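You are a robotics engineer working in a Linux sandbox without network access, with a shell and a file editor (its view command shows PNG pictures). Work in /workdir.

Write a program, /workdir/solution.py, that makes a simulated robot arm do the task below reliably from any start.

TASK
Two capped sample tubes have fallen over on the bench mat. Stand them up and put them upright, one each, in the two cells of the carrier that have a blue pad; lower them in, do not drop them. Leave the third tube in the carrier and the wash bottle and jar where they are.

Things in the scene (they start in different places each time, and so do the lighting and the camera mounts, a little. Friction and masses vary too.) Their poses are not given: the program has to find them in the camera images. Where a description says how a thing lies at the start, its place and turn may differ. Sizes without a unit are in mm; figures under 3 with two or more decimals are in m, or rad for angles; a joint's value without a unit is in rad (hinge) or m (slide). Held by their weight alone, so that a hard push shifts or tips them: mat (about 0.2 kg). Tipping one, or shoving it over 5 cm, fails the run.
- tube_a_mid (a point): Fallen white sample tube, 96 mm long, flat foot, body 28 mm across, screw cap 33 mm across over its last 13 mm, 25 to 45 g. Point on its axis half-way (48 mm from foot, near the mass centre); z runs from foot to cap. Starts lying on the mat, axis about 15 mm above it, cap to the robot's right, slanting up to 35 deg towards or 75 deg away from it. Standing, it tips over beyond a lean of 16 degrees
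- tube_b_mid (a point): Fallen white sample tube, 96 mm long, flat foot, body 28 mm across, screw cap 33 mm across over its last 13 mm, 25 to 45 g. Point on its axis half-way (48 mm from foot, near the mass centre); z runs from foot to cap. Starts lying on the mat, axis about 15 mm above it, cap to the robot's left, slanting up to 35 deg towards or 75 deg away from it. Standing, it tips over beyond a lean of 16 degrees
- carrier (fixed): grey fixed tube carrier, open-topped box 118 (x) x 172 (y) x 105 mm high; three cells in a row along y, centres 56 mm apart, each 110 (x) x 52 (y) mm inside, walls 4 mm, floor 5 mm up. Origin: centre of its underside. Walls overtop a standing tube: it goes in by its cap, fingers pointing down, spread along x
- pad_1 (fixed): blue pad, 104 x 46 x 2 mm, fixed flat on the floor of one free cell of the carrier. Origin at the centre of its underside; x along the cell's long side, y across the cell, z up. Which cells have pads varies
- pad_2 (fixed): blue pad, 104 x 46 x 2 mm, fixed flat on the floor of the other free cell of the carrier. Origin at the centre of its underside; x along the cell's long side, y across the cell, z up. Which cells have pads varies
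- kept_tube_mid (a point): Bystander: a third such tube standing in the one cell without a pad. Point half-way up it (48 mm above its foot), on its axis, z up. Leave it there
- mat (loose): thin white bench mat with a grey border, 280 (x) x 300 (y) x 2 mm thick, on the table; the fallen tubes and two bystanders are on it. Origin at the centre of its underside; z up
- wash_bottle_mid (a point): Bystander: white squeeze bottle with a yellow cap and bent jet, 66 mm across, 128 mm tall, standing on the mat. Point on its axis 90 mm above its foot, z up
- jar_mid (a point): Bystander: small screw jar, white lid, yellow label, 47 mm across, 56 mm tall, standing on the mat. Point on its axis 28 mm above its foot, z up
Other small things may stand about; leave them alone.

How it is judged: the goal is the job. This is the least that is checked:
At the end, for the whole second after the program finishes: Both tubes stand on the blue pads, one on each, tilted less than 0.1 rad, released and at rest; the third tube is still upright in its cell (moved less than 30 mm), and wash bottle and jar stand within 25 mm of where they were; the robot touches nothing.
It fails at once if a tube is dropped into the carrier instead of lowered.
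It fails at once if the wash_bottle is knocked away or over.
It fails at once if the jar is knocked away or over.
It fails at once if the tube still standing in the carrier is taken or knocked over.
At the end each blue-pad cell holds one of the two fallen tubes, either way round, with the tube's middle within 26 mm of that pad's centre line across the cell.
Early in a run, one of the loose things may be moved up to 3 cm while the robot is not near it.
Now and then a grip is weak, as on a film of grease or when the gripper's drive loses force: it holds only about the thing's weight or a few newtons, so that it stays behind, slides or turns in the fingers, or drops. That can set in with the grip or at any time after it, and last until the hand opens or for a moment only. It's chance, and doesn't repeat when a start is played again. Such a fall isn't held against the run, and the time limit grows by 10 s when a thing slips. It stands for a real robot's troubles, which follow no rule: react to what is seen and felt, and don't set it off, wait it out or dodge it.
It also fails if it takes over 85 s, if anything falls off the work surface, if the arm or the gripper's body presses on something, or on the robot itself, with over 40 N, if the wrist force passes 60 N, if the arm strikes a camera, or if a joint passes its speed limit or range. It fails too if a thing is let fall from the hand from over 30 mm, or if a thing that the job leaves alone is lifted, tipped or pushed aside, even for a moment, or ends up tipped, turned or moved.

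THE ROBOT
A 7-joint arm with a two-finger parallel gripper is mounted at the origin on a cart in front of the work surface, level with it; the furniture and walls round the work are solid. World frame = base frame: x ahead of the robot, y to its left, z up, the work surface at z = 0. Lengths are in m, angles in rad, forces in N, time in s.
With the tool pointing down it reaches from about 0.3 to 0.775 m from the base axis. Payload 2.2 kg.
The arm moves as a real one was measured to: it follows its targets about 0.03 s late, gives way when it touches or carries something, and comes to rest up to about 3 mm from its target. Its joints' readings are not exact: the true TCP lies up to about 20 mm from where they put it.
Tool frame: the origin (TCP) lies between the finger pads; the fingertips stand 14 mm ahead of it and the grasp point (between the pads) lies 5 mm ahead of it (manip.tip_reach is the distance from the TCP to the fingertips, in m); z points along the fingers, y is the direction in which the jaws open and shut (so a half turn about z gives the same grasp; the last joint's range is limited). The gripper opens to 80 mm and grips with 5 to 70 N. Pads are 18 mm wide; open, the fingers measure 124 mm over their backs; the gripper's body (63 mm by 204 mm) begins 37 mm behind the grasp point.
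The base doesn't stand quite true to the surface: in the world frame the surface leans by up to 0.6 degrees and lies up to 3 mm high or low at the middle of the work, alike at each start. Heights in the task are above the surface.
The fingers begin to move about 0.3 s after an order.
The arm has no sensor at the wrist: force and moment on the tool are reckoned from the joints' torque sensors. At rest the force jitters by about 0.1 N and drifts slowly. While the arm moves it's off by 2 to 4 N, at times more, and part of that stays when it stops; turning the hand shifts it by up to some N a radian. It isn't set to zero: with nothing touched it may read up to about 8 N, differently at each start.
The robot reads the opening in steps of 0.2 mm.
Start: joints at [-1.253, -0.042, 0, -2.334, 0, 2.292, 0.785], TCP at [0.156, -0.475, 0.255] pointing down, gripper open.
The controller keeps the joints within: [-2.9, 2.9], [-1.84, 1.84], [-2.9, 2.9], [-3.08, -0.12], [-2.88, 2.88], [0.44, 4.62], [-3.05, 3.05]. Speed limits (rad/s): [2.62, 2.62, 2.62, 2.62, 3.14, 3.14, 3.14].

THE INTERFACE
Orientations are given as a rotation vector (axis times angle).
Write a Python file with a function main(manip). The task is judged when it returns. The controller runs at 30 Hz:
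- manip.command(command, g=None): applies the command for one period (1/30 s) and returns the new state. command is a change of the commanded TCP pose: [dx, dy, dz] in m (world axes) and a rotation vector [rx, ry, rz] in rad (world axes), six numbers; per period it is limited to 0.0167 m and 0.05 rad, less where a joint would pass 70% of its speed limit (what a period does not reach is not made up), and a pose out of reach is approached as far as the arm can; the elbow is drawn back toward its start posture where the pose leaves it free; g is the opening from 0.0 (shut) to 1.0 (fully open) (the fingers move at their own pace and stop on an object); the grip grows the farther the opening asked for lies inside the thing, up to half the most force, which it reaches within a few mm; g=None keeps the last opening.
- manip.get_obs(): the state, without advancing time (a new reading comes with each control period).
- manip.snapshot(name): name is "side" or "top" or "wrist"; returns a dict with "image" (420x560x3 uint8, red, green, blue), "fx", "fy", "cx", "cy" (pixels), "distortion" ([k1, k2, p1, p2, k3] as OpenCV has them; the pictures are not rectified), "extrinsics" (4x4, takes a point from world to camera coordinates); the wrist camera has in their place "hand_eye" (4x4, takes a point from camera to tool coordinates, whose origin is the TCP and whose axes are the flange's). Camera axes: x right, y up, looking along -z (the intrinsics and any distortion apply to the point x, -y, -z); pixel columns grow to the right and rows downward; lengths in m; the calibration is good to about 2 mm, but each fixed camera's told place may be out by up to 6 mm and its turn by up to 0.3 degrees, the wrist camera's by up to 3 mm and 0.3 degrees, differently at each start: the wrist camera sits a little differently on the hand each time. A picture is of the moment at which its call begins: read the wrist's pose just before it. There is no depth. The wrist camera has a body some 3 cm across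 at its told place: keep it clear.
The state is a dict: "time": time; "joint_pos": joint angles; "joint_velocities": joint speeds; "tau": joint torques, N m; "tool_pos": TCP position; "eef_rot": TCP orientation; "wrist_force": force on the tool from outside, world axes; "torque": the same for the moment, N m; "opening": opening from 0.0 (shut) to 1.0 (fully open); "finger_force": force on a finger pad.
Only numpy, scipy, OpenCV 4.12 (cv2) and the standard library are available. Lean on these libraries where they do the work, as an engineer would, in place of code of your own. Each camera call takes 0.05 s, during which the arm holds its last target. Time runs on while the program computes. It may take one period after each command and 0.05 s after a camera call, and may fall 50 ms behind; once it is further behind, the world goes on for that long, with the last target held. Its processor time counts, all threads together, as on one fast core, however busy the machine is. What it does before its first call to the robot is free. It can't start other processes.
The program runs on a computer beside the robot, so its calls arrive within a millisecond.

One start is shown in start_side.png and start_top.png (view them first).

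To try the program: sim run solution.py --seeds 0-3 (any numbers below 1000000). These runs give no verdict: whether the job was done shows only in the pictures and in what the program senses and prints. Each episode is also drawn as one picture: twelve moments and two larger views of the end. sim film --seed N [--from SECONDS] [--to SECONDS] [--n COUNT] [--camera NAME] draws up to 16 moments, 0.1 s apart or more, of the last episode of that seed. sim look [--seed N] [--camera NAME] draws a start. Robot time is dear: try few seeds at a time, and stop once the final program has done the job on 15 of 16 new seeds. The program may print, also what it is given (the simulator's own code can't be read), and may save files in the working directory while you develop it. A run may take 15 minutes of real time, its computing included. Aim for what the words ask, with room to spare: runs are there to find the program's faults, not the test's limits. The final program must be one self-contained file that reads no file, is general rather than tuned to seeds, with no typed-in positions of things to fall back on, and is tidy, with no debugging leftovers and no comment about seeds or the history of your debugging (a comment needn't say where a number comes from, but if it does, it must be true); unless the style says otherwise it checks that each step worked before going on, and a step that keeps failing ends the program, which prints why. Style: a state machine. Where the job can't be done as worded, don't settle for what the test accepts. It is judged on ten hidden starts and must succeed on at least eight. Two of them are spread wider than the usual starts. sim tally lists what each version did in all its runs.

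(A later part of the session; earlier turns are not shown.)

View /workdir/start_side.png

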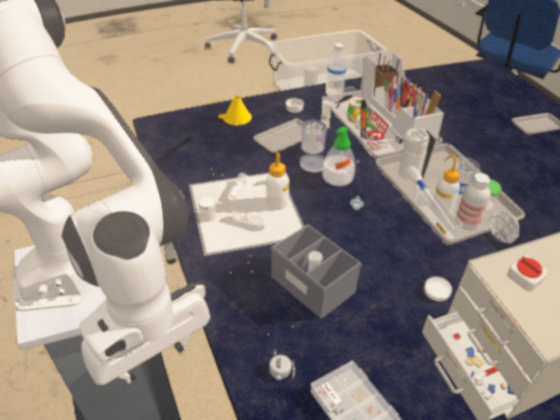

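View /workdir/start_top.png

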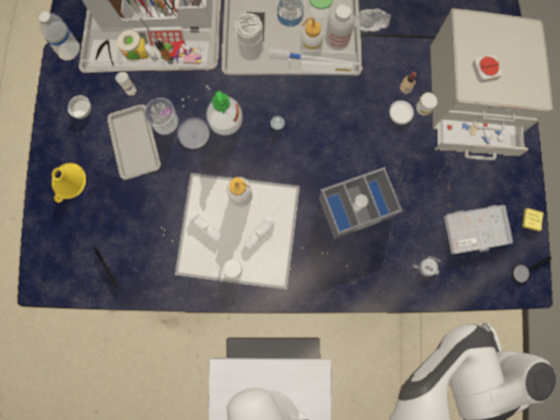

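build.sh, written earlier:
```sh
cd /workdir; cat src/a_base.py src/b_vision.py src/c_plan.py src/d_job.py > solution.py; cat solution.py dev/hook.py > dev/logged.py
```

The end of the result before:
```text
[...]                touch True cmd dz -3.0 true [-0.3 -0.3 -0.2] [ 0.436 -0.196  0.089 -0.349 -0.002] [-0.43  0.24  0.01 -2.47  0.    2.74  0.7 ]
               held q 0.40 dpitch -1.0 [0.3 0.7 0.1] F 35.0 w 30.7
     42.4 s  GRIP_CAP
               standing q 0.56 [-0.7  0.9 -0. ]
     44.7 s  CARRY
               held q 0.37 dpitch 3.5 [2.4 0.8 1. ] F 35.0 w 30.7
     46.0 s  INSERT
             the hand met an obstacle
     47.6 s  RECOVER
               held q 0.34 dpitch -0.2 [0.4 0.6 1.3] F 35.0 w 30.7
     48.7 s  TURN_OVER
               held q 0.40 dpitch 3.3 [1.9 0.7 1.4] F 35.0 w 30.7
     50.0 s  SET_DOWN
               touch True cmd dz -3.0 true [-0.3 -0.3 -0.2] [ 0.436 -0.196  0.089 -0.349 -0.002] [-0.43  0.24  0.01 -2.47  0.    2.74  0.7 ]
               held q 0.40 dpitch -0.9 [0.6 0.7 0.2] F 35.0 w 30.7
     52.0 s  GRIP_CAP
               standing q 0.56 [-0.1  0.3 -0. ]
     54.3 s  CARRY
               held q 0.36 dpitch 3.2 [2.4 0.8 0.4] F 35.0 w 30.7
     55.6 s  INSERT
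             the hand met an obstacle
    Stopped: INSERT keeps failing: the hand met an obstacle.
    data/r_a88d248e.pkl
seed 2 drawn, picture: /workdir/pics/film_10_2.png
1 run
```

```bash
cd /workdir; python3 dev/show.py data/r_a88d248e.pkl 0 33; cat > dev/trace.py <<'E'
import sys,pickle,numpy as np
np.set_printoptions(precision=1,suppress=True,linewidth=170)
R=pickle.load(open(sys.argv[1],'rb'));a=[float(x) for x in sys.argv[2:]]
for lo,hi in zip(a[::2],a[1::2]):
  for o,g,st,h,T in R['obs']:
    if lo<=o['time']<=hi: print('%.2f'%o['time'],st[:6],h[:3]*1e3,(o['tool_pos']-T[:3,3])*1e3,o['wrist_force'],'w%.1f F%.1f'%(o['opening']*80,o['finger_force']))
  print()
E
python3 dev/trace.py data/r_a88d248e.pkl 12.9 14.8 18.9 19.9 27.2 28.4
```

View /workdir/pics/m.png

View /workdir/pics/film_10_2.png

```text
12.96 SET_DO [ 433.  -196.   101.1] [-0.  -1.6  0.5] [-1.9  0.2 -3. ] w26.5 F35.0
12.99 SET_DO [ 433.  -196.   101.1] [-0.2 -1.6  0.2] [-2.1  0.1 -3. ] w26.5 F35.0
13.03 SET_DO [ 433.  -196.   100.9] [-0.2 -1.3 -0.2] [-1.9  0.  -3. ] w26.5 F35.0
13.06 SET_DO [ 433.  -196.   100.5] [-0.  -0.8 -0.5] [-1.6  0.1 -3.1] w26.5 F35.0
13.09 SET_DO [ 433.  -196.    99.6] [ 0.1 -0.3 -0.6] [-1.7  0.2 -2.7] w26.5 F35.0
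13.12 SET_DO [ 433.  -196.    98.3] [ 0.1  0.  -0.5] [-1.8  0.2 -2.2] w26.5 F35.0
13.16 SET_DO [ 433.  -196.    96.5] [ 0.1  0.1 -0.3] [-2.   0.1 -1.7] w26.5 F35.0
13.19 SET_DO [ 433.  -196.    94.1] [-0.1  0.  -0. ] [-2.5 -0.1 -2.2] w26.5 F35.0
13.22 SET_DO [ 433.  -196.    91.4] [-0.2 -0.1  0.4] [-2.4  0.3 -1.7] w26.5 F35.0
13.26 SET_DO [ 433.  -196.    88.3] [-0.2 -0.3  0.8] [-2.4  0.5 -1.1] w26.5 F35.0
13.29 SET_DO [ 433.  -196.    85.2] [-0.3 -0.5  0.9] [-1.8  0.7 -1.2] w26.5 F35.0
13.32 SET_DO [ 433.  -196.    82.1] [-0.3 -0.6  0.7] [-1.7  0.4 -1.6] w26.5 F35.0
13.36 SET_DO [ 433.  -196.    79.1] [-0.4 -0.7  0.4] [-1.6  0.4 -2.1] w26.5 F35.0
13.39 SET_DO [ 433.  -196.    76.5] [-0.5 -0.7 -0.1] [-2.   0.  -2.4] w26.5 F35.0
13.43 SET_DO [ 433.  -196.    74.2] [-0.6 -0.7 -0.7] [-2.2 -0.4 -3. ] w26.5 F35.0
13.46 SET_DO [ 433.  -196.    72.5] [-0.5 -0.7 -1.2] [-2.5 -0.2 -3. ] w26.5 F35.0
13.49 SET_DO [ 433.  -196.    71.3] [-0.4 -0.5 -1.6] [-2.4  0.4 -3.1] w26.5 F35.0
13.53 SET_DO [ 433.  -196.    70.6] [-0.1 -0.4 -1.9] [-2.5  0.4 -3.1] w26.5 F35.0
13.56 SET_DO [ 433.  -196.    70.2] [ 0.1 -0.3 -2.1] [-2.3  0.5 -2.8] w26.5 F35.0
13.59 SET_DO [ 433.  -196.    70.1] [ 0.2 -0.3 -2.2] [-2.5  0.3 -3. ] w26.5 F35.0
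13.62 SET_DO [ 433.  -196.    70.1] [ 0.3 -0.3 -2.1] [-2.3  0.9 -2.9] w26.5 F35.0
13.66 SET_DO [ 433.  -196.    69.5] [ 0.4 -0.6 -1.7] [-2.   0.8 -2.6] w26.5 F35.0
13.69 SET_DO [ 433.  -196.    68.9] [ 0.6 -1.  -0.8] [-1.8  0.6 -2.4] w26.5 F35.0
13.72 SET_DO [ 433.  -196.    68.3] [ 0.6 -1.2 -0.2] [-1.9  0.5 -2.5] w26.5 F35.0
13.76 SET_DO [ 433.  -196.    67.7] [ 0.4 -1.1  0. ] [-1.6  0.4 -2.6] w26.5 F35.0
13.79 SET_DO [ 433.  -196.    67.1] [ 0.2 -0.9 -0. ] [-1.5  0.4 -2.8] w26.5 F35.0
13.82 SET_DO [ 433.  -196.    66.5] [-0.1 -0.5 -0.3] [-1.3  0.3 -2.8] w26.5 F35.0
13.86 SET_DO [ 433.  -196.    65.9] [-0.3 -0.3 -0.6] [-1.3  0.3 -2.9] w26.5 F35.0
13.89 SET_DO [ 433.  -196.    65.3] [-0.4 -0.1 -0.8] [-1.3  0.5 -2.9] w26.5 F35.0
13.93 SET_DO [ 433.  -196.    64.7] [-0.4 -0.2 -1. ] [-1.   0.6 -3.1] w26.5 F35.0
13.96 SET_DO [ 433.  -196.    64.1] [-0.4 -0.4 -1.1] [-1.2  0.8 -3.1] w26.5 F35.0
13.99 SET_DO [ 433.  -196.    63.5] [-0.4 -0.6 -1. ] [-1.3  0.8 -3.1] w26.5 F35.0
14.03 SET_DO [ 433.  -196.    62.9] [-0.2 -0.6 -0.7] [-2.5  0.7 -0.4] w26.5 F35.0
14.06 SET_DO [ 433.  -196.    62.3] [-0.  -0.5 -0.2] [-1.8  0.6 -1.3] w26.5 F35.0
14.09 SET_DO [ 433.  -196.    61.7] [ 0.2 -0.5  0.4] [-2.2  0.6  0.1] w26.5 F35.0
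14.12 SET_DO [ 433.  -196.    61.1] [ 0.3 -0.5  0.9] [-2.7  0.8  1.1] w26.5 F35.0
14.16 SET_DO [ 433.  -196.    60.5] [ 0.3 -0.5  1.5] [-2.7  0.9  2.3] w26.5 F35.0
14.24 SET_DO [ 433.  -196.    60.5] [ 0.3 -0.5  2.1] [-3.   1.4  2.6] w26.5 F35.0
14.28 SET_DO [ 433.  -196.    60.5] [ 0.3 -0.5  2.1] [-3.1  1.5  2.6] w26.5 F35.0
14.31 SET_DO [ 433.  -196.    60.5] [ 0.3 -0.5  2.1] [-2.8  1.3  2.5] w26.5 F35.0
14.34 SET_DO [ 433.  -196.    60.5] [ 0.4 -0.5  2.1] [-2.9  1.4  2.3] w26.5 F35.0
14.38 SET_DO [ 433.  -196.    60.5] [ 0.5 -0.5  2.1] [-3.   1.1  2.5] w26.5 F35.0
14.41 SET_DO [ 433.  -196.    60.5] [ 0.5 -0.5  2.1] [-2.8  1.2  2.5] w26.5 F35.0
14.44 SET_DO [ 433.  -196.    60.5] [ 0.5 -0.5  2.1] [-2.9  1.3  2.4] w26.5 F35.0
14.47 SET_DO [ 433.  -196.    60.5] [ 0.6 -0.5  2.1] [-2.9  1.3  2.3] w26.5 F35.0
14.51 SET_DO [ 433.  -196.    60.5] [ 0.6 -0.5  2.1] [-3.   1.4  2.4] w26.5 F35.0
14.54 SET_DO [ 433.  -196.    60.5] [ 0.5 -0.6  2. ] [-0.7  1.1 -2.1] w27.5 F0.0
14.57 SET_DO [ 433.  -196.    60.5] [ 0.2 -0.5  1.1] [-1.6  1.3 -2.5] w29.7 F0.1
14.61 SET_DO [ 433.  -196.    60.5] [-0.2 -0.5  0.1] [-1.   1.4 -2.7] w32.4 F0.0
14.64 SET_DO [ 433.  -196.    60.5] [-0.3 -0.5 -0.5] [-0.8  1.4 -2.8] w35.6 F0.0
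14.68 SET_DO [ 433.  -196.    60.5] [-0.3 -0.6 -0.9] [-0.8  1.3 -2.9] w38.9 F0.0
14.71 SET_DO [ 433.  -196.    60.5] [-0.1 -0.6 -0.9] [-0.7  1.3 -2.9] w42.1 F0.0
14.74 SET_DO [ 433.  -196.    60.5] [ 0.  -0.6 -0.8] [-0.7  1.3 -2.8] w45.3 F0.0
14.78 SET_DO [ 433.  -196.    60.5] [ 0.1 -0.6 -0.7] [-0.8  1.4 -2.7] w48.5 F0.0

18.93 GRIP_C [ 437.1 -196.    89. ] [-0.2 -0.5 -0.5] [-0.3  1.4 -3.1] w62.9 F0.0
18.96 GRIP_C [ 437.1 -196.    89. ] [-0.2 -0.5 -0.5] [-0.3  1.5 -2.9] w60.6 F0.0
18.99 GRIP_C [ 437.1 -196.    89. ] [-0.2 -0.6 -0.5] [-0.3  1.5 -2.9] w57.9 F0.0
19.02 GRIP_C [ 437.1 -196.    89. ] [-0.2 -0.5 -0.4] [-0.5  1.4 -2.9] w54.7 F0.0
19.06 GRIP_C [ 437.1 -196.    89. ] [-0.1 -0.5 -0.3] [-0.5  1.5 -2.9] w51.7 F0.0
19.09 GRIP_C [ 437.1 -196.    89. ] [-0.1 -0.4 -0.3] [-0.5  1.4 -3. ] w48.5 F0.0
19.12 GRIP_C [ 437.1 -196.    89. ] [-0.1 -0.3 -0.2] [-0.5  1.5 -3. ] w45.0 F0.0
19.16 GRIP_C [ 437.1 -196.    89. ] [-0.1 -0.3 -0.2] [-0.5  1.6 -3.1] w41.8 F0.0
19.19 GRIP_C [ 437.1 -196.    89. ] [-0.1 -0.2 -0.2] [-0.4  1.6 -3.1] w38.6 F0.0
19.23 GRIP_C [ 437.1 -196.    89. ] [-0.1 -0.2 -0.2] [-0.5  1.6 -3. ] w35.1 F0.0
19.26 GRIP_C [ 437.1 -196.    89. ] [-0.1 -0.3 -0.2] [-0.5  1.4 -3.1] w31.9 F2.2
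19.29 GRIP_C [ 437.1 -196.    89. ] [-0.1 -0.4 -0.2] [-0.5  1.5 -2.7] w30.7 F35.0
19.32 GRIP_C [ 437.1 -196.    89. ] [-0.1 -0.4 -0.2] [-0.5  1.7 -3.1] w30.7 F35.0
19.36 GRIP_C [ 437.1 -196.    89. ] [-0.1 -0.4 -0.2] [-0.4  1.6 -2.8] w30.7 F35.0
19.39 GRIP_C [ 437.1 -196.    89. ] [-0.1 -0.4 -0.2] [-0.4  1.6 -2.7] w30.7 F35.0
19.43 CARRY [ 437.1 -196.    89. ] [-0.1 -0.4 -0.2] [-0.4  1.5 -2.9] w30.7 F35.0
19.46 CARRY [ 437.1 -196.    89.1] [-0.1 -0.4 -0.2] [-0.3  1.5 -3.1] w30.7 F35.0
19.49 CARRY [ 437.1 -196.    89.7] [-0.1 -0.4 -0.3] [-0.4  1.5 -3.7] w31.2 F11.0
19.52 CARRY [ 437.1 -196.    91.1] [-0.  -0.3 -0.5] [-0.4  1.5 -4.2] w31.7 F3.5
19.56 CARRY [ 437.1 -196.    93.7] [ 0.1 -0.3 -1.1] [-0.8  1.7 -5. ] w31.9 F1.4
19.59 CARRY [ 437.1 -196.    98. ] [ 0.6 -0.2 -1.9] [-1.5  1.3 -5.4] w31.9 F1.1
19.62 CARRY [ 437.1 -196.   103.8] [ 1.5 -0.1 -3. ] [-1.2  1.6 -6.4] w31.9 F1.0
19.66 CARRY [ 437.1 -196.   111.1] [ 2.5 -0.  -3.9] [-0.3  1.8 -7.1] w31.7 F0.9
19.69 CARRY [ 437.1 -196.   119.6] [ 3.4 -0.4 -4.3] [-0.3  0.8 -7. ] w28.7 F0.0
19.73 CARRY [ 437.1 -196.   128.7] [ 4.1 -1.1 -3.9] [ 0.2  0.3 -6.4] w22.3 F0.0
19.76 CARRY [ 437.1 -196.   138. ] [ 4.5 -2.1 -2.8] [ 1.1  0.1 -5.5] w17.1 F0.0
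19.79 RECOVE [ 437.1 -196.   138. ] [ 4.2 -3.4 -2.3] [1.1 0.9 0.2] w14.6 F0.0
19.82 RECOVE [ 437.1 -196.   138. ] [ 3.2 -4.8  4.8] [ 0.8 -0.   1.3] w13.4 F0.0
19.86 RECOVE [ 437.1 -196.   138. ] [ 1.9 -5.4  7.7] [-0.2 -0.8 -0.2] w12.6 F0.0
19.89 RECOVE [ 437.1 -196.   138. ] [ 0.7 -4.4  7.2] [ 0.2 -0.7 -2. ] w12.4 F0.0

27.21 INSERT [ 608.2 -292.5  208.1] [-0.7 -0.3  1.2] [-0.8 -0.7 -2.6] w30.7 F35.0
27.24 INSERT [ 608.3 -292.5  206.8] [-0.7 -0.4  0.5] [-0.8 -0.8 -3.6] w30.7 F35.0
27.27 INSERT [ 608.4 -292.5  206. ] [-0.6 -0.5 -0.5] [-1.2 -0.9 -3.5] w30.7 F35.0
27.31 INSERT [ 608.4 -292.5  205.5] [-0.4 -0.6 -1.6] [-1.2 -0.6 -3.7] w30.7 F35.0
27.34 INSERT [ 608.4 -292.5  205.4] [-0.2 -0.6 -2.3] [-1.2 -0.6 -4.2] w30.7 F35.0
27.38 INSERT [ 608.4 -292.5  205.4] [ 0.  -0.6 -2.5] [-1.3 -0.5 -4.3] w30.7 F35.0
27.41 INSERT [ 608.4 -292.5  205.4] [ 0.1 -0.6 -2.3] [-1.4 -0.5 -3.5] w30.7 F35.0
27.44 INSERT [ 608.4 -292.5  205.3] [ 0.3 -0.6 -1.8] [-1.3 -0.7 -3.4] w30.7 F35.0
27.48 INSERT [ 608.4 -292.5  205.1] [ 0.3 -0.6 -1.2] [-1.2 -0.8 -3.5] w30.7 F35.0
27.51 INSERT [ 608.4 -292.5  204.5] [ 0.4 -0.6 -0.6] [-1.4 -0.6 -3.1] w30.7 F35.0
27.54 INSERT [ 608.4 -292.5  203.4] [ 0.3 -0.7 -0. ] [-1.  -0.8 -2.9] w30.7 F35.0
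27.57 INSERT [ 608.4 -292.5  201.5] [ 0.1 -0.6  0.6] [-0.8 -0.9 -2.8] w30.7 F35.0
27.61 INSERT [ 608.4 -292.5  199. ] [-0.3 -0.4  1.3] [-1.2 -0.8 -2.1] w30.7 F35.0
27.64 INSERT [ 608.4 -292.5  195.8] [-0.6 -0.2  1.9] [-0.8 -0.4 -1.4] w30.7 F35.0
27.68 INSERT [ 608.4 -292.5  192.1] [-0.8 -0.2  2.2] [-0.4 -0.1 -1.3] w30.7 F35.0
27.71 INSERT [ 608.4 -292.5  188. ] [-0.9 -0.1  2.2] [-0.4  0.3 -1.3] w30.7 F35.0
27.74 INSERT [ 608.4 -292.5  183.7] [-0.9 -0.1  1.6] [-0.4  0.9 -1.9] w30.7 F35.0
27.77 INSERT [ 608.4 -292.5  179.4] [-0.9 -0.2  0.6] [-0.2  0.3 -2.2] w30.7 F35.0
27.81 INSERT [ 608.4 -292.5  175. ] [-0.8 -0.2 -0.7] [-0.3  0.4 -2.9] w30.7 F35.0
27.84 INSERT [ 608.4 -292.5  170.7] [-0.7 -0.2 -1.8] [-1.1 -0.  -3.7] w30.7 F35.0
27.88 INSERT [ 608.4 -292.5  166.4] [-0.6 -0.3 -2.6] [-0.7 -0.2 -3.2] w30.7 F35.0
27.91 INSERT [ 608.4 -292.5  162. ] [-0.5 -0.3 -2.9] [-0.4  0.2 -3.2] w30.7 F35.0
27.94 INSERT [ 608.4 -292.5  157.7] [-0.4 -0.3 -2.7] [-0.7  0.6 -3.6] w30.7 F35.0
27.98 INSERT [ 608.4 -292.5  153.4] [-0.4 -0.3 -2.3] [ 0.1  0.8 -3. ] w30.7 F35.0
28.01 INSERT [ 608.4 -292.5  149. ] [-0.4 -0.3 -1.6] [ 0.5  0.7 -3.2] w30.7 F35.0
28.04 INSERT [ 608.4 -292.5  144.7] [-0.5 -0.3 -1. ] [ 0.4  0.8 -3.5] w30.7 F35.0
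28.07 INSERT [ 608.4 -292.5  140.4] [-0.6 -0.3 -0.6] [ 0.6  1.1 -3. ] w30.7 F35.0
28.11 INSERT [ 608.4 -292.5  136. ] [-0.7 -0.3 -0.4] [ 0.4  0.8 -2.8] w30.7 F35.0
28.14 INSERT [ 608.4 -292.5  131.7] [-0.8 -0.3 -0.4] [ 0.7  1.2 -2.5] w30.7 F35.0
28.18 INSERT [ 608.4 -292.5  127.4] [-0.8 -0.3 -0.6] [ 0.2  0.8 -2.9] w30.7 F35.0
28.21 INSERT [ 608.4 -292.5  123.1] [-0.8 -0.2 -0.9] [-0.1  0.8 -2.3] w30.7 F35.0
28.24 INSERT [ 608.4 -292.5  118.9] [-0.8 -0.3 -1.2] [-0.2  0.6 -2.8] w30.7 F35.0
28.27 INSERT [ 608.4 -292.5  115. ] [-0.8 -0.2 -1.5] [-0.3 -0.1 -3. ] w30.7 F35.0
28.31 INSERT [ 608.4 -292.5  111.7] [-0.8 -0.2 -1.8] [-20.4  14.5  72.2] w30.7 F85.4
28.34 RECOVE [ 608.4 -292.5  111.7] [-0.6 -0.3  2.7] [-0.8  0.1 -2.1] w30.7 F35.0
28.38 RECOVE [ 608.4 -292.5  111.7] [-0.4 -0.3  3.4] [-0.1  0.5 -2.2] w30.7 F35.0
```

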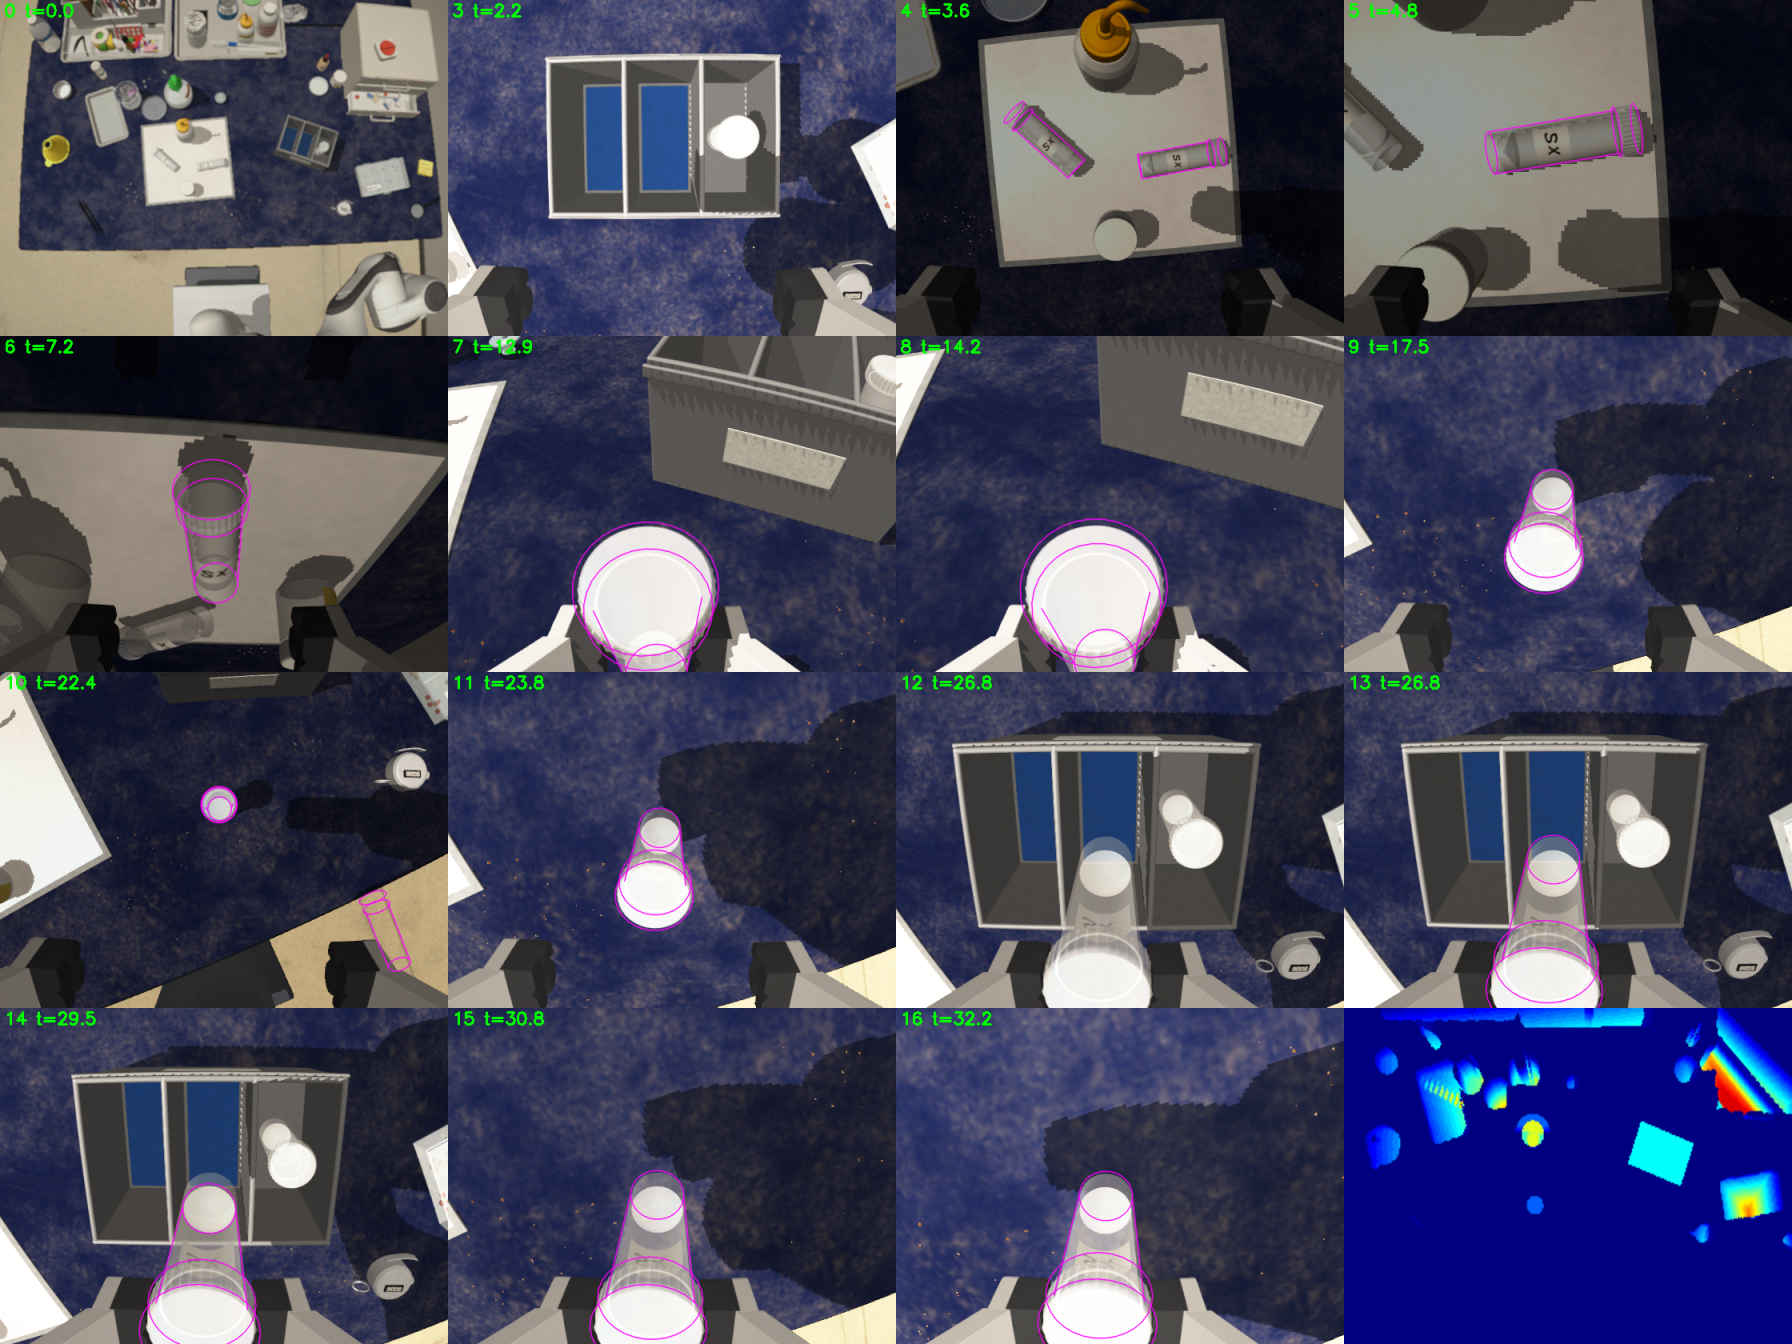

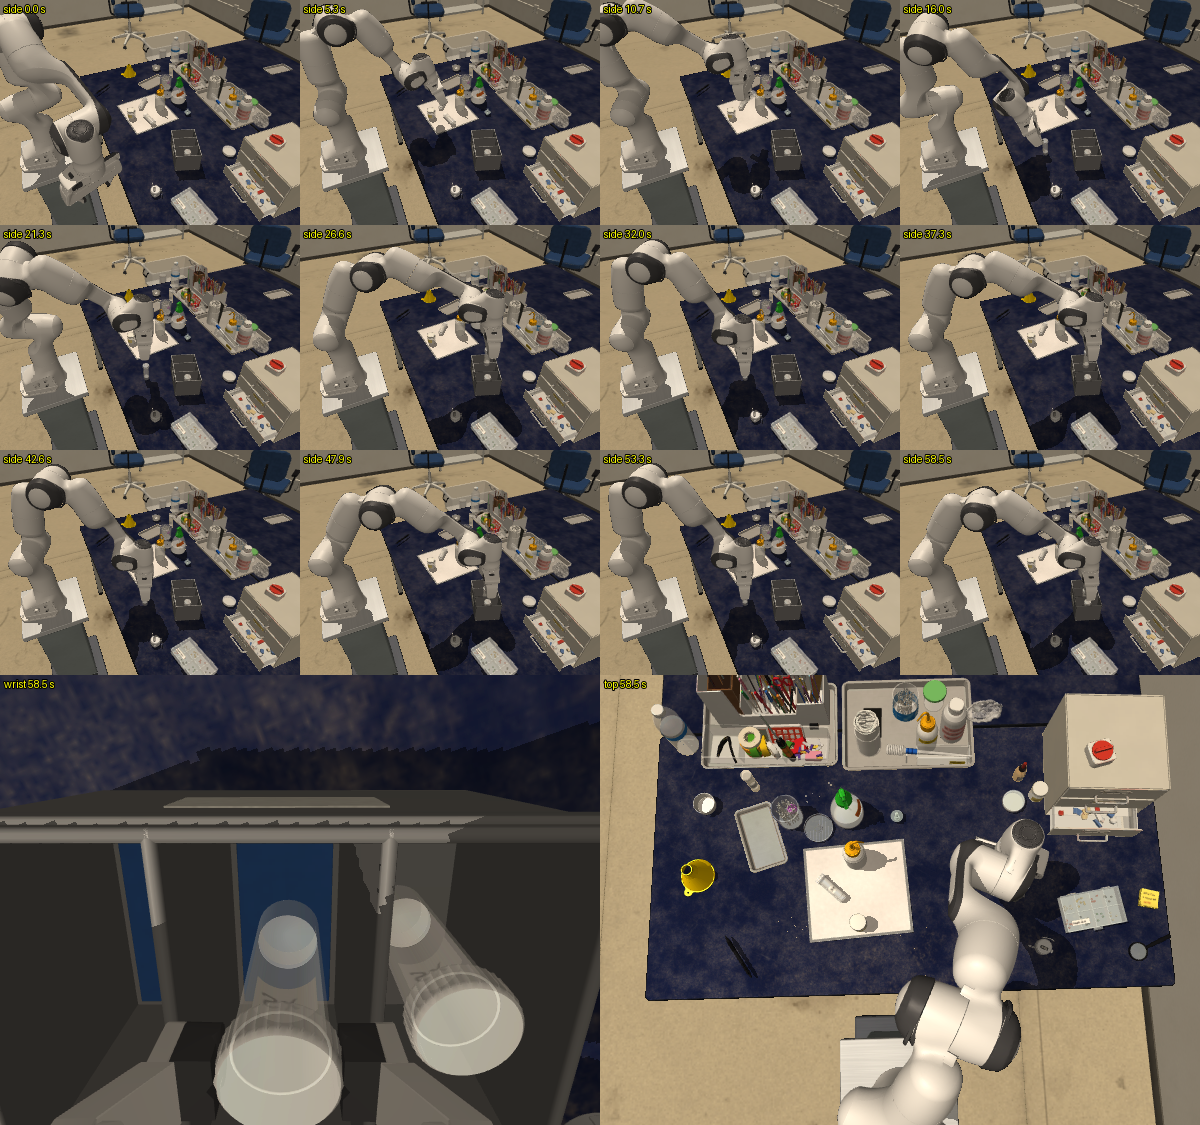

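```bash
cd /workdir; cat > dev/t6.py <<'E'
import sys,pickle
for f in('solution.py','dev/draw.py'): exec(open(f).read())
R=pickle.load(open('data/r_a88d248e.pkl','rb'))
from scipy.ndimage import maximum_filter
H=np.arange(-.055,.055,.0005);Rr=np.arange(.009,.018,.0002);S=0
for f in R['fits']:
    if f[0]=='fit_standing_tube' and f[6]<.65:
        v=View(R['shots'][f[1]][2],np.eye(4));v.axes,v.eye=f[2:4]
        S=S+np.array([circle_score(v,v.edge_field(.6),f[4]+H[:,None]*UP,r) for r in Rr])/5
for i,j in zip(*np.nonzero((S==maximum_filter(S,5))&(S>.33))): print('r %.1f h %.1f %.2f'%(Rr[i]*1e3,H[j]*1e3,S[i,j]))
ims=[]
for k in(0,1):
    v=View(R['shots'][k][2]);b,c=bench_and_clutter(v);im=v.image[...,::-1].copy();im[b==0]//=3;im[c>0,2]=255;ims.append(im)
montage(ims,2,'pics/m.png')
E
python3 dev/t6.py
```

View /workdir/pics/m.png

```text
r 12.0 h 38.5 0.42
r 12.4 h -32.5 0.73
r 13.2 h -49.0 0.48
r 13.2 h 36.0 0.48
r 13.6 h 37.5 0.48
r 14.6 h 33.0 0.36
r 15.0 h -40.5 0.55
r 15.6 h 47.5 0.83
```

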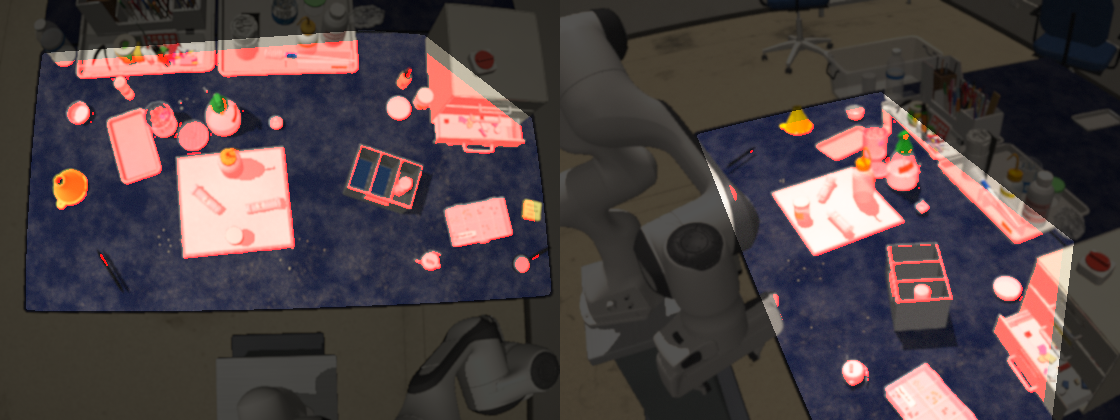

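```bash
cd /workdir; cat > dev/ed.py <<'E'
class F:
    def __init__(s,n): s.n='/workdir/src/'+n; s.s=open(s.n).read()
    def r(s,a,b):
        assert a in s.s,a; s.s=s.s.replace(a,b); return s
    def cut(s,a,b,new):
        i=s.s.index(a); j=s.s.index(b,i); s.s=s.s[:i]+new+s.s[j:]; return s
    def w(s): open(s.n,'w').write(s.s)
E
python3 - <<'E'
import sys;sys.path.insert(0,'dev');from ed import F
f=F('b_vision.py')
f.cut("        for height, radius in ((0.0478","    return np.array(rows)",'''        for height, radius in ((0.0475, 0.0155), (0.035, 0.016), (-0.048, 0.013)):  # cap and foot
            rows += [(height, radius, angle, 1, 1), (height, radius, angle + np.pi, 1, 0.7)]
        rows += [(-0.0325, 0.0124, angle + half, 1, 0.6) for half in (0, np.pi)]  # inner cone
        rows += [(height, 0.0135, angle, 1, 1.2) for height in (0.0038, -0.0183)]  # label
''').r("0.0152","0.0155").w()
f=F('c_plan.py')
f.r("red, _, blue = cv2.split(cv2.blur(view.image, (3, 3)))","red, green, blue = cv2.split(cv2.blur(view.image, (3, 3)))")
f.cut("    bench = cv2.fillConvexPoly","def box_corners",'''    bench = cv2.erode(cv2.fillConvexPoly(np.zeros_like(red), hull, 1), np.ones((19, 19)))
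    bright = np.maximum(red, green) > np.median(green[cloth]) + 45
    dark = blue < 0.72 * cv2.medianBlur(blue, 15)
    return bench, cv2.morphologyEx(bench * (bright | dark), cv2.MORPH_OPEN, np.ones((2, 2)))


''')
f.r("[[-2.7, -1.6, -2.7, -2.95, -2.65, 1.15, -2.88]","[[-2.2, -1.0, -1.2, -2.92, -2.65, 1.15, -2.88]").r("[2.7, 1.6, 2.7, -0.6, 2.65, 4.3, 2.88]","[2.2, 1.6, 1.2, -0.6, 2.65, 3.7, 2.88]")
f.r("self.hand_gap(hand_pose(spots[usable] + 0.04 * UP, carrier[2], 0), shape).repeat(len(yaws)),","np.max([self.hand_gap(hand_pose(spots[usable] + CAP_GRIP * UP, yaw, 0), shape)\n                    for yaw in cell_yaws(carrier)], 0).repeat(len(yaws)),")
f.r("turning = np.abs(hands[:, 3] - start[3]) + np.abs(hands[:, 3] - carrier[2])","turning = np.abs(hands[:, 3] - start[3]) + np.abs(hands[:, 3:4] - cell_yaws(carrier)).min(1)")
f.r('''@dataclass
class Paths''','''def cell_yaws(carrier):
    """The two yaws of the hand at which the jaws spread along the carrier's cells."""
    return carrier[2] + np.array([np.pi / 2, -np.pi / 2])


@dataclass
class Paths''')
f.r('''def predict(joints, waypoints):
    """How the arm would follow straight lines through waypoints, each (5,) or (paths, 5)."""''','''def predict(joints, waypoints, speeds=SPEED):
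    """How the arm would follow straight lines through waypoints, each (5,) or (paths, 5)."""
    speeds = np.broadcast_to(speeds, len(waypoints) - 1)''')
f.r("for start, goal in zip(waypoints, waypoints[1:]):","for start, goal, speed in zip(waypoints, waypoints[1:], speeds):").r("[:, :3], axis=1) / SPEED,","[:, :3], axis=1) / speed,")
f.r("return lead[1:] + [leg","return [leg").r("Waypoints from the lead-in waypoints,","Waypoints from the end of the lead-in,")
f.w()
F('a_base.py').r("PICK_OPENING, CAP","CLOSE_SPEED = 0.13  # with the fingers around a tube or inside the carrier\nPICK_OPENING, CAP").w()
f=F('d_job.py')
f.r('''class Blocked(''','''class Slipping(Exception):
    """The grip has gone weak at a place where it is best to stop."""


class Blocked(''')
f.cut("    def move(self","    def grip(self",'''    def move(self, waypoints, speeds=CLOSE_SPEED, force_limit=12, stop_if_weak=lambda hand: False):
        """Follows straight lines through the waypoints, with rounded corners."""
        path = predict(self.true_joints, [self.hand, *waypoints], speeds)
        ticks = np.arange(-5, path.times[-1, 0] / PERIOD + 6) * PERIOD
        hands = np.array([np.interp(ticks, path.times[:, 0], row) for row in path.hands[:, 0].T])
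        window = np.hanning(13)[1:-1]
        hands = convolve1d(hands, window / window.sum(), mode="nearest")
        recalibrated = difference(self.target_for(self.hand), self.target)
        start_force, clock, pace = self.force, ticks[0], 1.0
        while clock < ticks[-2]:
            if pace < 1 or (self.holding and not self.firm and stop_if_weak(self.hand)):
                pace -= 0.17
            if pace <= 0:
                raise Slipping
            clock += pace * PERIOD
            self.hand = np.array([np.interp(clock, ticks, row) for row in hands])
            fading = np.clip(1 - 2 * clock / ticks[-1], 0, 1)
            self.step(difference(self.target_for(self.hand), self.target) - fading * recalibrated)
            if np.linalg.norm(self.force - start_force) > force_limit:
                raise Blocked

    def settle(self):
        """Lets the arm come to rest, and makes up any motion that the controller has dropped."""
        for _ in range(3):
            self.wait(0.1)
            reached = link_frames(self.joints)[7]
            if np.linalg.norm(difference(self.target, reached) / np.repeat([0.009, 0.04], 3)) < 1:
                return
            self.wait(0.3)
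            self.target = link_frames(self.joints)[7]
            self.move([self.hand])
        raise Abort("the arm does not reach its target")

    def touch_down(self, hand):
        """Lowers the held tube to about the given pose. Says whether it was felt to land."""
        self.move([shifted(hand, 0.011 * UP)])
        forces, creep = [], -0.018 * PERIOD * UP
        while self.hand[2] > hand[2] - 0.010:
            self.hand = shifted(self.hand, creep)
            self.step(np.r_[creep, 0, 0, 0])
            forces.append(self.force[2])
            if len(forces) > 4 and min(forces[-2:]) > np.median(forces[-16:-3]) + 3.5:
                return True
        return False

''')
f.r('''    @property
    def force(self)''','''    @property
    def firm(self):
        return self.obs["finger_force"] > FIRM_GRIP

    @property
    def force(self)''')
f.r('''abs(self.opening - width) < 0.0035 and self.obs["finger_force"] > FIRM_GRIP''','''width - 0.005 < self.opening < width + 0.003 and self.firm''')
f.r('''            except Blocked:''','''            except Slipping:
                self.state = self.setback("the grip has gone weak", State.RECOVER)
            except Blocked:''')
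f.cut("    def travel(self","    def must_travel",'''    def travel(self, goals):
        """Goes round the obstacles to the handiest of the goals. Says whether there was a way."""
        def worth_stopping(hand):
            return self.just_lifted(hand) or (self.state is State.CARRY and not self.over_carrier(hand))

        arm = self.arm
        shape = self.planner.shape(max(arm.jaws, arm.opening), self.held if arm.holding else None)
        route = self.planner.route(arm.true_joints, [arm.hand, *self.exit], goals, shape)
        if route is None:
            return False
        lead, self.exit = self.exit, []
        arm.move(lead + route, [CLOSE_SPEED] * len(lead) + [SPEED] * len(route), 25, worth_stopping)
        arm.settle()
        return True

    def just_lifted(self, hand):
        return self.gripped_at is not None and np.linalg.norm(hand - self.gripped_at) < 0.04

    def over_carrier(self, hand):
        return inside(hand, self.scene.carrier, CARRIER_HALF + 0.04)

''')
f.r("        self.upright = True ","        self.gripped_at = None  # hand pose at which the held tube was gripped\n        self.upright = True ")
f.cut("    def over_cell","    def grip_has_moved",'''    def over_cell(self, height):
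        """Hand pose that holds the tube upright in the next cell with its foot at that height."""
        mid = cell_centre(self.scene.carrier, self.empty_cells[0], height + TUBE_HALF)
        yaw = min(cell_yaws(self.scene.carrier), key=lambda yaw: abs(yaw - self.arm.hand[3]))
        return hand_holding(self.held.mid, mid, yaw, self.held.upright_pitch)

    def lower_to_goal(self):
        """Lowers the held tube; says whether it is felt or seen to rest the way it was meant to."""
        meant = self.held.seen_from(np.linalg.inv(hand_frame(self.goal)))
        felt = self.arm.touch_down(self.goal)
        if not self.grip_has_moved():
            return felt
        tube = self.held.seen_from(np.linalg.inv(self.arm.tool))
        return tube.axis @ meant.axis > np.cos(0.15) and tube.mid[2] < meant.mid[2] + 0.005

''')
f.r("np.cos(0.08) and","np.cos(0.09) and")
f.r('''self.goal], 0.13, force_limit=12, settle=0)
''','''self.goal])
        self.gripped_at = self.goal
''')
f.cut("        resting = self.arm.touch_down","            return self.setback(\"the tube does not rest",'''        if not self.lower_to_goal():
            self.exit = [shifted(self.goal, 0.04 * UP)]
''')
f.cut("        self.goal = hand_pose(mid + CAP_GRIP","        view, _ = self.arm.look()",'''        self.arm.jaws = CAP_OPENING
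        self.obstacles.rebuild(self.scene.carrier, [self.tube, *self.others])
        cell = cell_centre(self.scene.carrier, self.empty_cells[0], PAD_TOP + TUBE_HALF)
        grips = self.planner.cap_grips(self.arm.true_joints, self.arm.hand, mid, cell, self.scene.carrier)
        self.must_travel(shifted(grips, 0.055 * UP))
        self.obstacles.rebuild(self.scene.carrier, self.others)
''')
f.r('''        self.goal = shifted(self.goal, self.tube.mid - mid)
        self.arm.move([shifted(self.goal, 0.03 * UP), self.goal], 0.12, force_limit=10, settle=0)''','''        self.gripped_at = self.goal = hand_pose(self.tube.mid + CAP_GRIP * UP, self.arm.hand[3], 0)
        self.arm.move([shifted(self.goal, 0.03 * UP), self.goal])''')
f.cut('''        if self.grip_has_moved() or self.arm.obs''','''        if not recognised:
            return self.setback("the carrier's rim''','''        if self.grip_has_moved() and abs(self.held.upright_pitch) > 0.15:
            return self.setback("the tube has turned in the fingers", State.TURN_OVER)
''')
f.r(''', 0.1, settle=0)
        if not self.arm.touch_down(self.goal, 0.13):''',''')
        if not self.lower_to_goal():''').r("the tube was not felt to reach the pad","the tube does not rest squarely on the pad").r("once it is felt to stand there","once it stands there")
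f.r("self.viewpoints(above, [0.19], [carrier[2]], -0.1)","self.viewpoints(above, [0.19], cell_yaws(carrier), -0.2)")
f.cut('''        """Draws back after''','''def main''','''        """Draws back after a bump or a drop; puts down a tube that is still in the fingers."""
        arm = self.arm
        self.exit = []
        if arm.holding and self.just_lifted(arm.hand):
            arm.move([self.gripped_at], 0.08)
            arm.release(PICK_OPENING)
            self.exit = [backed_off(arm.hand, RETREAT)]
            return State.GRIP_CAP if self.tube.axis[2] > 0.5 else State.INSPECT
        if arm.holding:
            clear = CARRIER_TOP + 0.125 if self.over_carrier(arm.hand) else 0.13
            arm.move([raised_to(arm.hand, clear)], force_limit=np.inf)
            self.grip_has_moved()
            return State.TURN_OVER
        self.lost_at.append(arm.hand[:3] * [1, 1, 0])
        arm.release(max(arm.jaws, RELEASE_OPENING))
        if arm.hand[2] < 0.2:
            arm.move([backed_off(arm.hand, RETREAT)], force_limit=np.inf)
        return State.CHECK_CELLS if self.over_carrier(arm.hand) else State.SEARCH


''')
f.w()
f=F('c_plan.py')
f.r('''    def set_down(self''','''    def cap_grips(self, joints, start, mid, cell, carrier):
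        """Those of the two grips on a standing tube's cap with which it gets to its cell best."""
        grips, ends = (hand_pose(np.tile(point + CAP_GRIP * UP, (2, 1)), cell_yaws(carrier), 0)
                       for point in (mid, cell))
        paths = predict(joints, [raised_to(start, 0.25), raised_to(grips, 0.25), grips,
                                 raised_to(grips, 0.25), raised_to(ends, 0.25), ends])
        shape = self.shape(CAP_OPENING)
        gap = self.gaps(paths, shape[shape[:, 2] < -0.05]).min(0).clip(max=GOOD_GAP)
        return grips[gap == gap.max()]

    def set_down(self''').r("predict(joints, [raised_to(start, 0.25),","predict(joints, [start, raised_to(start, 0.25),").r("predict(joints, [raised_to(start, 0.3), raised_to(goals","predict(joints, [start, raised_to(start, 0.3), raised_to(goals").w()
E
sh dev/build.sh; sim run dev/logged.py --seeds 2,32,0
```

```text
seed 2: ran (21.07 s, 0.83 s of it while the program computed)
  peaks (forces smoothed over 0.04 s; joint_speed as a share of its limit): {'wrist_N': 4.9, 'joint_speed': 0.59}
  printed:
    Traceback (most recent call last):
      File "/workdir/dev/logged.py", line 1421, in main
        try: _main(Proxy(m))
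             ~~~~~^^^^^^^^^^
      File "/workdir/dev/logged.py", line 1383, in main
        Job(manip).run()
        ~~~~~~~~~~~~~~^^
      File "/workdir/dev/logged.py", line 1417, in run
        def run(s): JOB.append(s); _run(s)
                                   ~~~~^^^
      File "/workdir/dev/logged.py", line 1103, in run
        self.state = getattr(self, self.state.name.lower())()
                     ~~~~~~~~~~~~~~~~~~~~~~~~~~~~~~~~~~~~~~^^
      File "/workdir/dev/logged.py", line 1289, in set_down
        if not self.lower_to_goal():
               ~~~~~~~~~~~~~~~~~~^^
      File "/workdir/dev/logged.py", line 1160, in lower_to_goal
        felt = self.arm.touch_down(self.goal)
    TypeError: td() missing 1 required positional argument: 'speed'
      0.4 s  READ_CARRIER
      1.9 s  SEARCH
               cands [0.27 0.38 0.33 0.22 0.18 0.13 0.08 0.1 ]
      3.3 s  INSPECT
               cands [0.21 0.38 0.09 0.08]
      4.5 s  APPROACH
               lying q 0.41 [-4.7 -0.9  0. ] goal [ 0.555  0.012  0.021 -1.395  0.559] gap 0.040
      6.8 s  PICK_UP
      8.5 s  TURN_OVER
             the grip has gone weak
      8.8 s  RECOVER
      9.8 s  INSPECT
               cands [0.21 0.39 0.09 0.08]
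     11.9 s  APPROACH
               lying q 0.40 [-1.4 -0.6  0. ] goal [ 0.554  0.012  0.021 -1.384  0.559] gap 0.036
     13.7 s  PICK_UP
     15.4 s  TURN_OVER
               held q 0.29 dpitch 0.1 [-1.5  1.7  3.2] F 35.0 w 26.5
               held q 0.29 dpitch 0.1 [-1.5  1.7  3.4] F 35.0 w 26.5
     19.7 s  SET_DOWN
    Traceback (most recent call last):
      File "/workdir/dev/logged.py", line 1421, in main
        try: _main(Proxy(m))
             ~~~~~^^^^^^^^^^
      File "/workdir/dev/logged.py", line 1383, in main
        Job(manip).run()
        ~~~~~~~~~~~~~~^^
      File "/workdir/dev/logged.py", line 1417, in run
        def run(s): JOB.append(s); _run(s)
                                   ~~~~^^^
      File "/workdir/dev/logged.py", line 1103, in run
        self.state = getattr(self, self.state.name.lower())()
                     ~~~~~~~~~~~~~~~~~~~~~~~~~~~~~~~~~~~~~~^^
      File "/workdir/dev/logged.py", line 1289, in set_down
        if not self.lower_to_goal():
               ~~~~~~~~~~~~~~~~~~^^
      File "/workdir/dev/logged.py", line 1160, in lower_to_goal
        felt = self.arm.touch_down(self.goal)
    TypeError: td() missing 1 required positional argument: 'speed'
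    
    data/r_a88d248e.pkl
seed 32: ran (9.35 s, 1.0 s of it while the program computed)
  peaks (forces smoothed over 0.04 s; joint_speed as a share of its limit): {'wrist_N': 5.95, 'joint_speed': 0.45}
  printed:
      0.5 s  READ_CARRIER
      2.0 s  SEARCH
               cands [0.34 0.23 0.24 0.32 0.16 0.14 0.1  0.11]
      3.2 s  INSPECT
               cands [0.41 0.25 0.16 0.16]
      4.2 s  APPROACH
             there is no room to grip this tube
      4.2 s  INSPECT
               cands [0.22 0.36 0.12 0.08]
      5.3 s  APPROACH
             there is no room to grip this tube
      5.3 s  INSPECT
               cands [0.39 0.23 0.1  0.08]
      6.6 s  APPROACH
             there is no room to grip this tube
      6.6 s  INSPECT
               cands [0.22 0.35 0.1  0.09]
      7.9 s  APPROACH
             there is no room to grip this tube
    Stopped: APPROACH keeps failing: there is no room to grip this tube.
    data/r_20a942ca.pkl
seed 0: ran (10.22 s, 0.78 s of it while the program computed)
  peaks (forces smoothed over 0.04 s; joint_speed as a share of its limit): {'wrist_N': 4.96, 'joint_speed': 0.59}
  printed:
      0.5 s  READ_CARRIER
      2.0 s  SEARCH
               cands [0.26 0.24 0.23 0.36 0.15 0.14 0.15 0.14]
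      3.3 s  INSPECT
               cands [0.23 0.42 0.14 0.13]
      4.5 s  APPROACH
               lying q 0.35 [1.  1.2 0. ] goal [ 0.46   0.056  0.021  1.748 -0.559] gap 0.011
      7.0 s  PICK_UP
      8.8 s  TURN_OVER
    Stopped: there is no free place to set the tube down.
    data/r_c4e7b582.pkl
seed 0 drawn, picture: /workdir/pics/film_13_0.png
seed 2 drawn, picture: /workdir/pics/film_13_2.png
seed 32 drawn, picture: /workdir/pics/film_13_32.png
3 run
```

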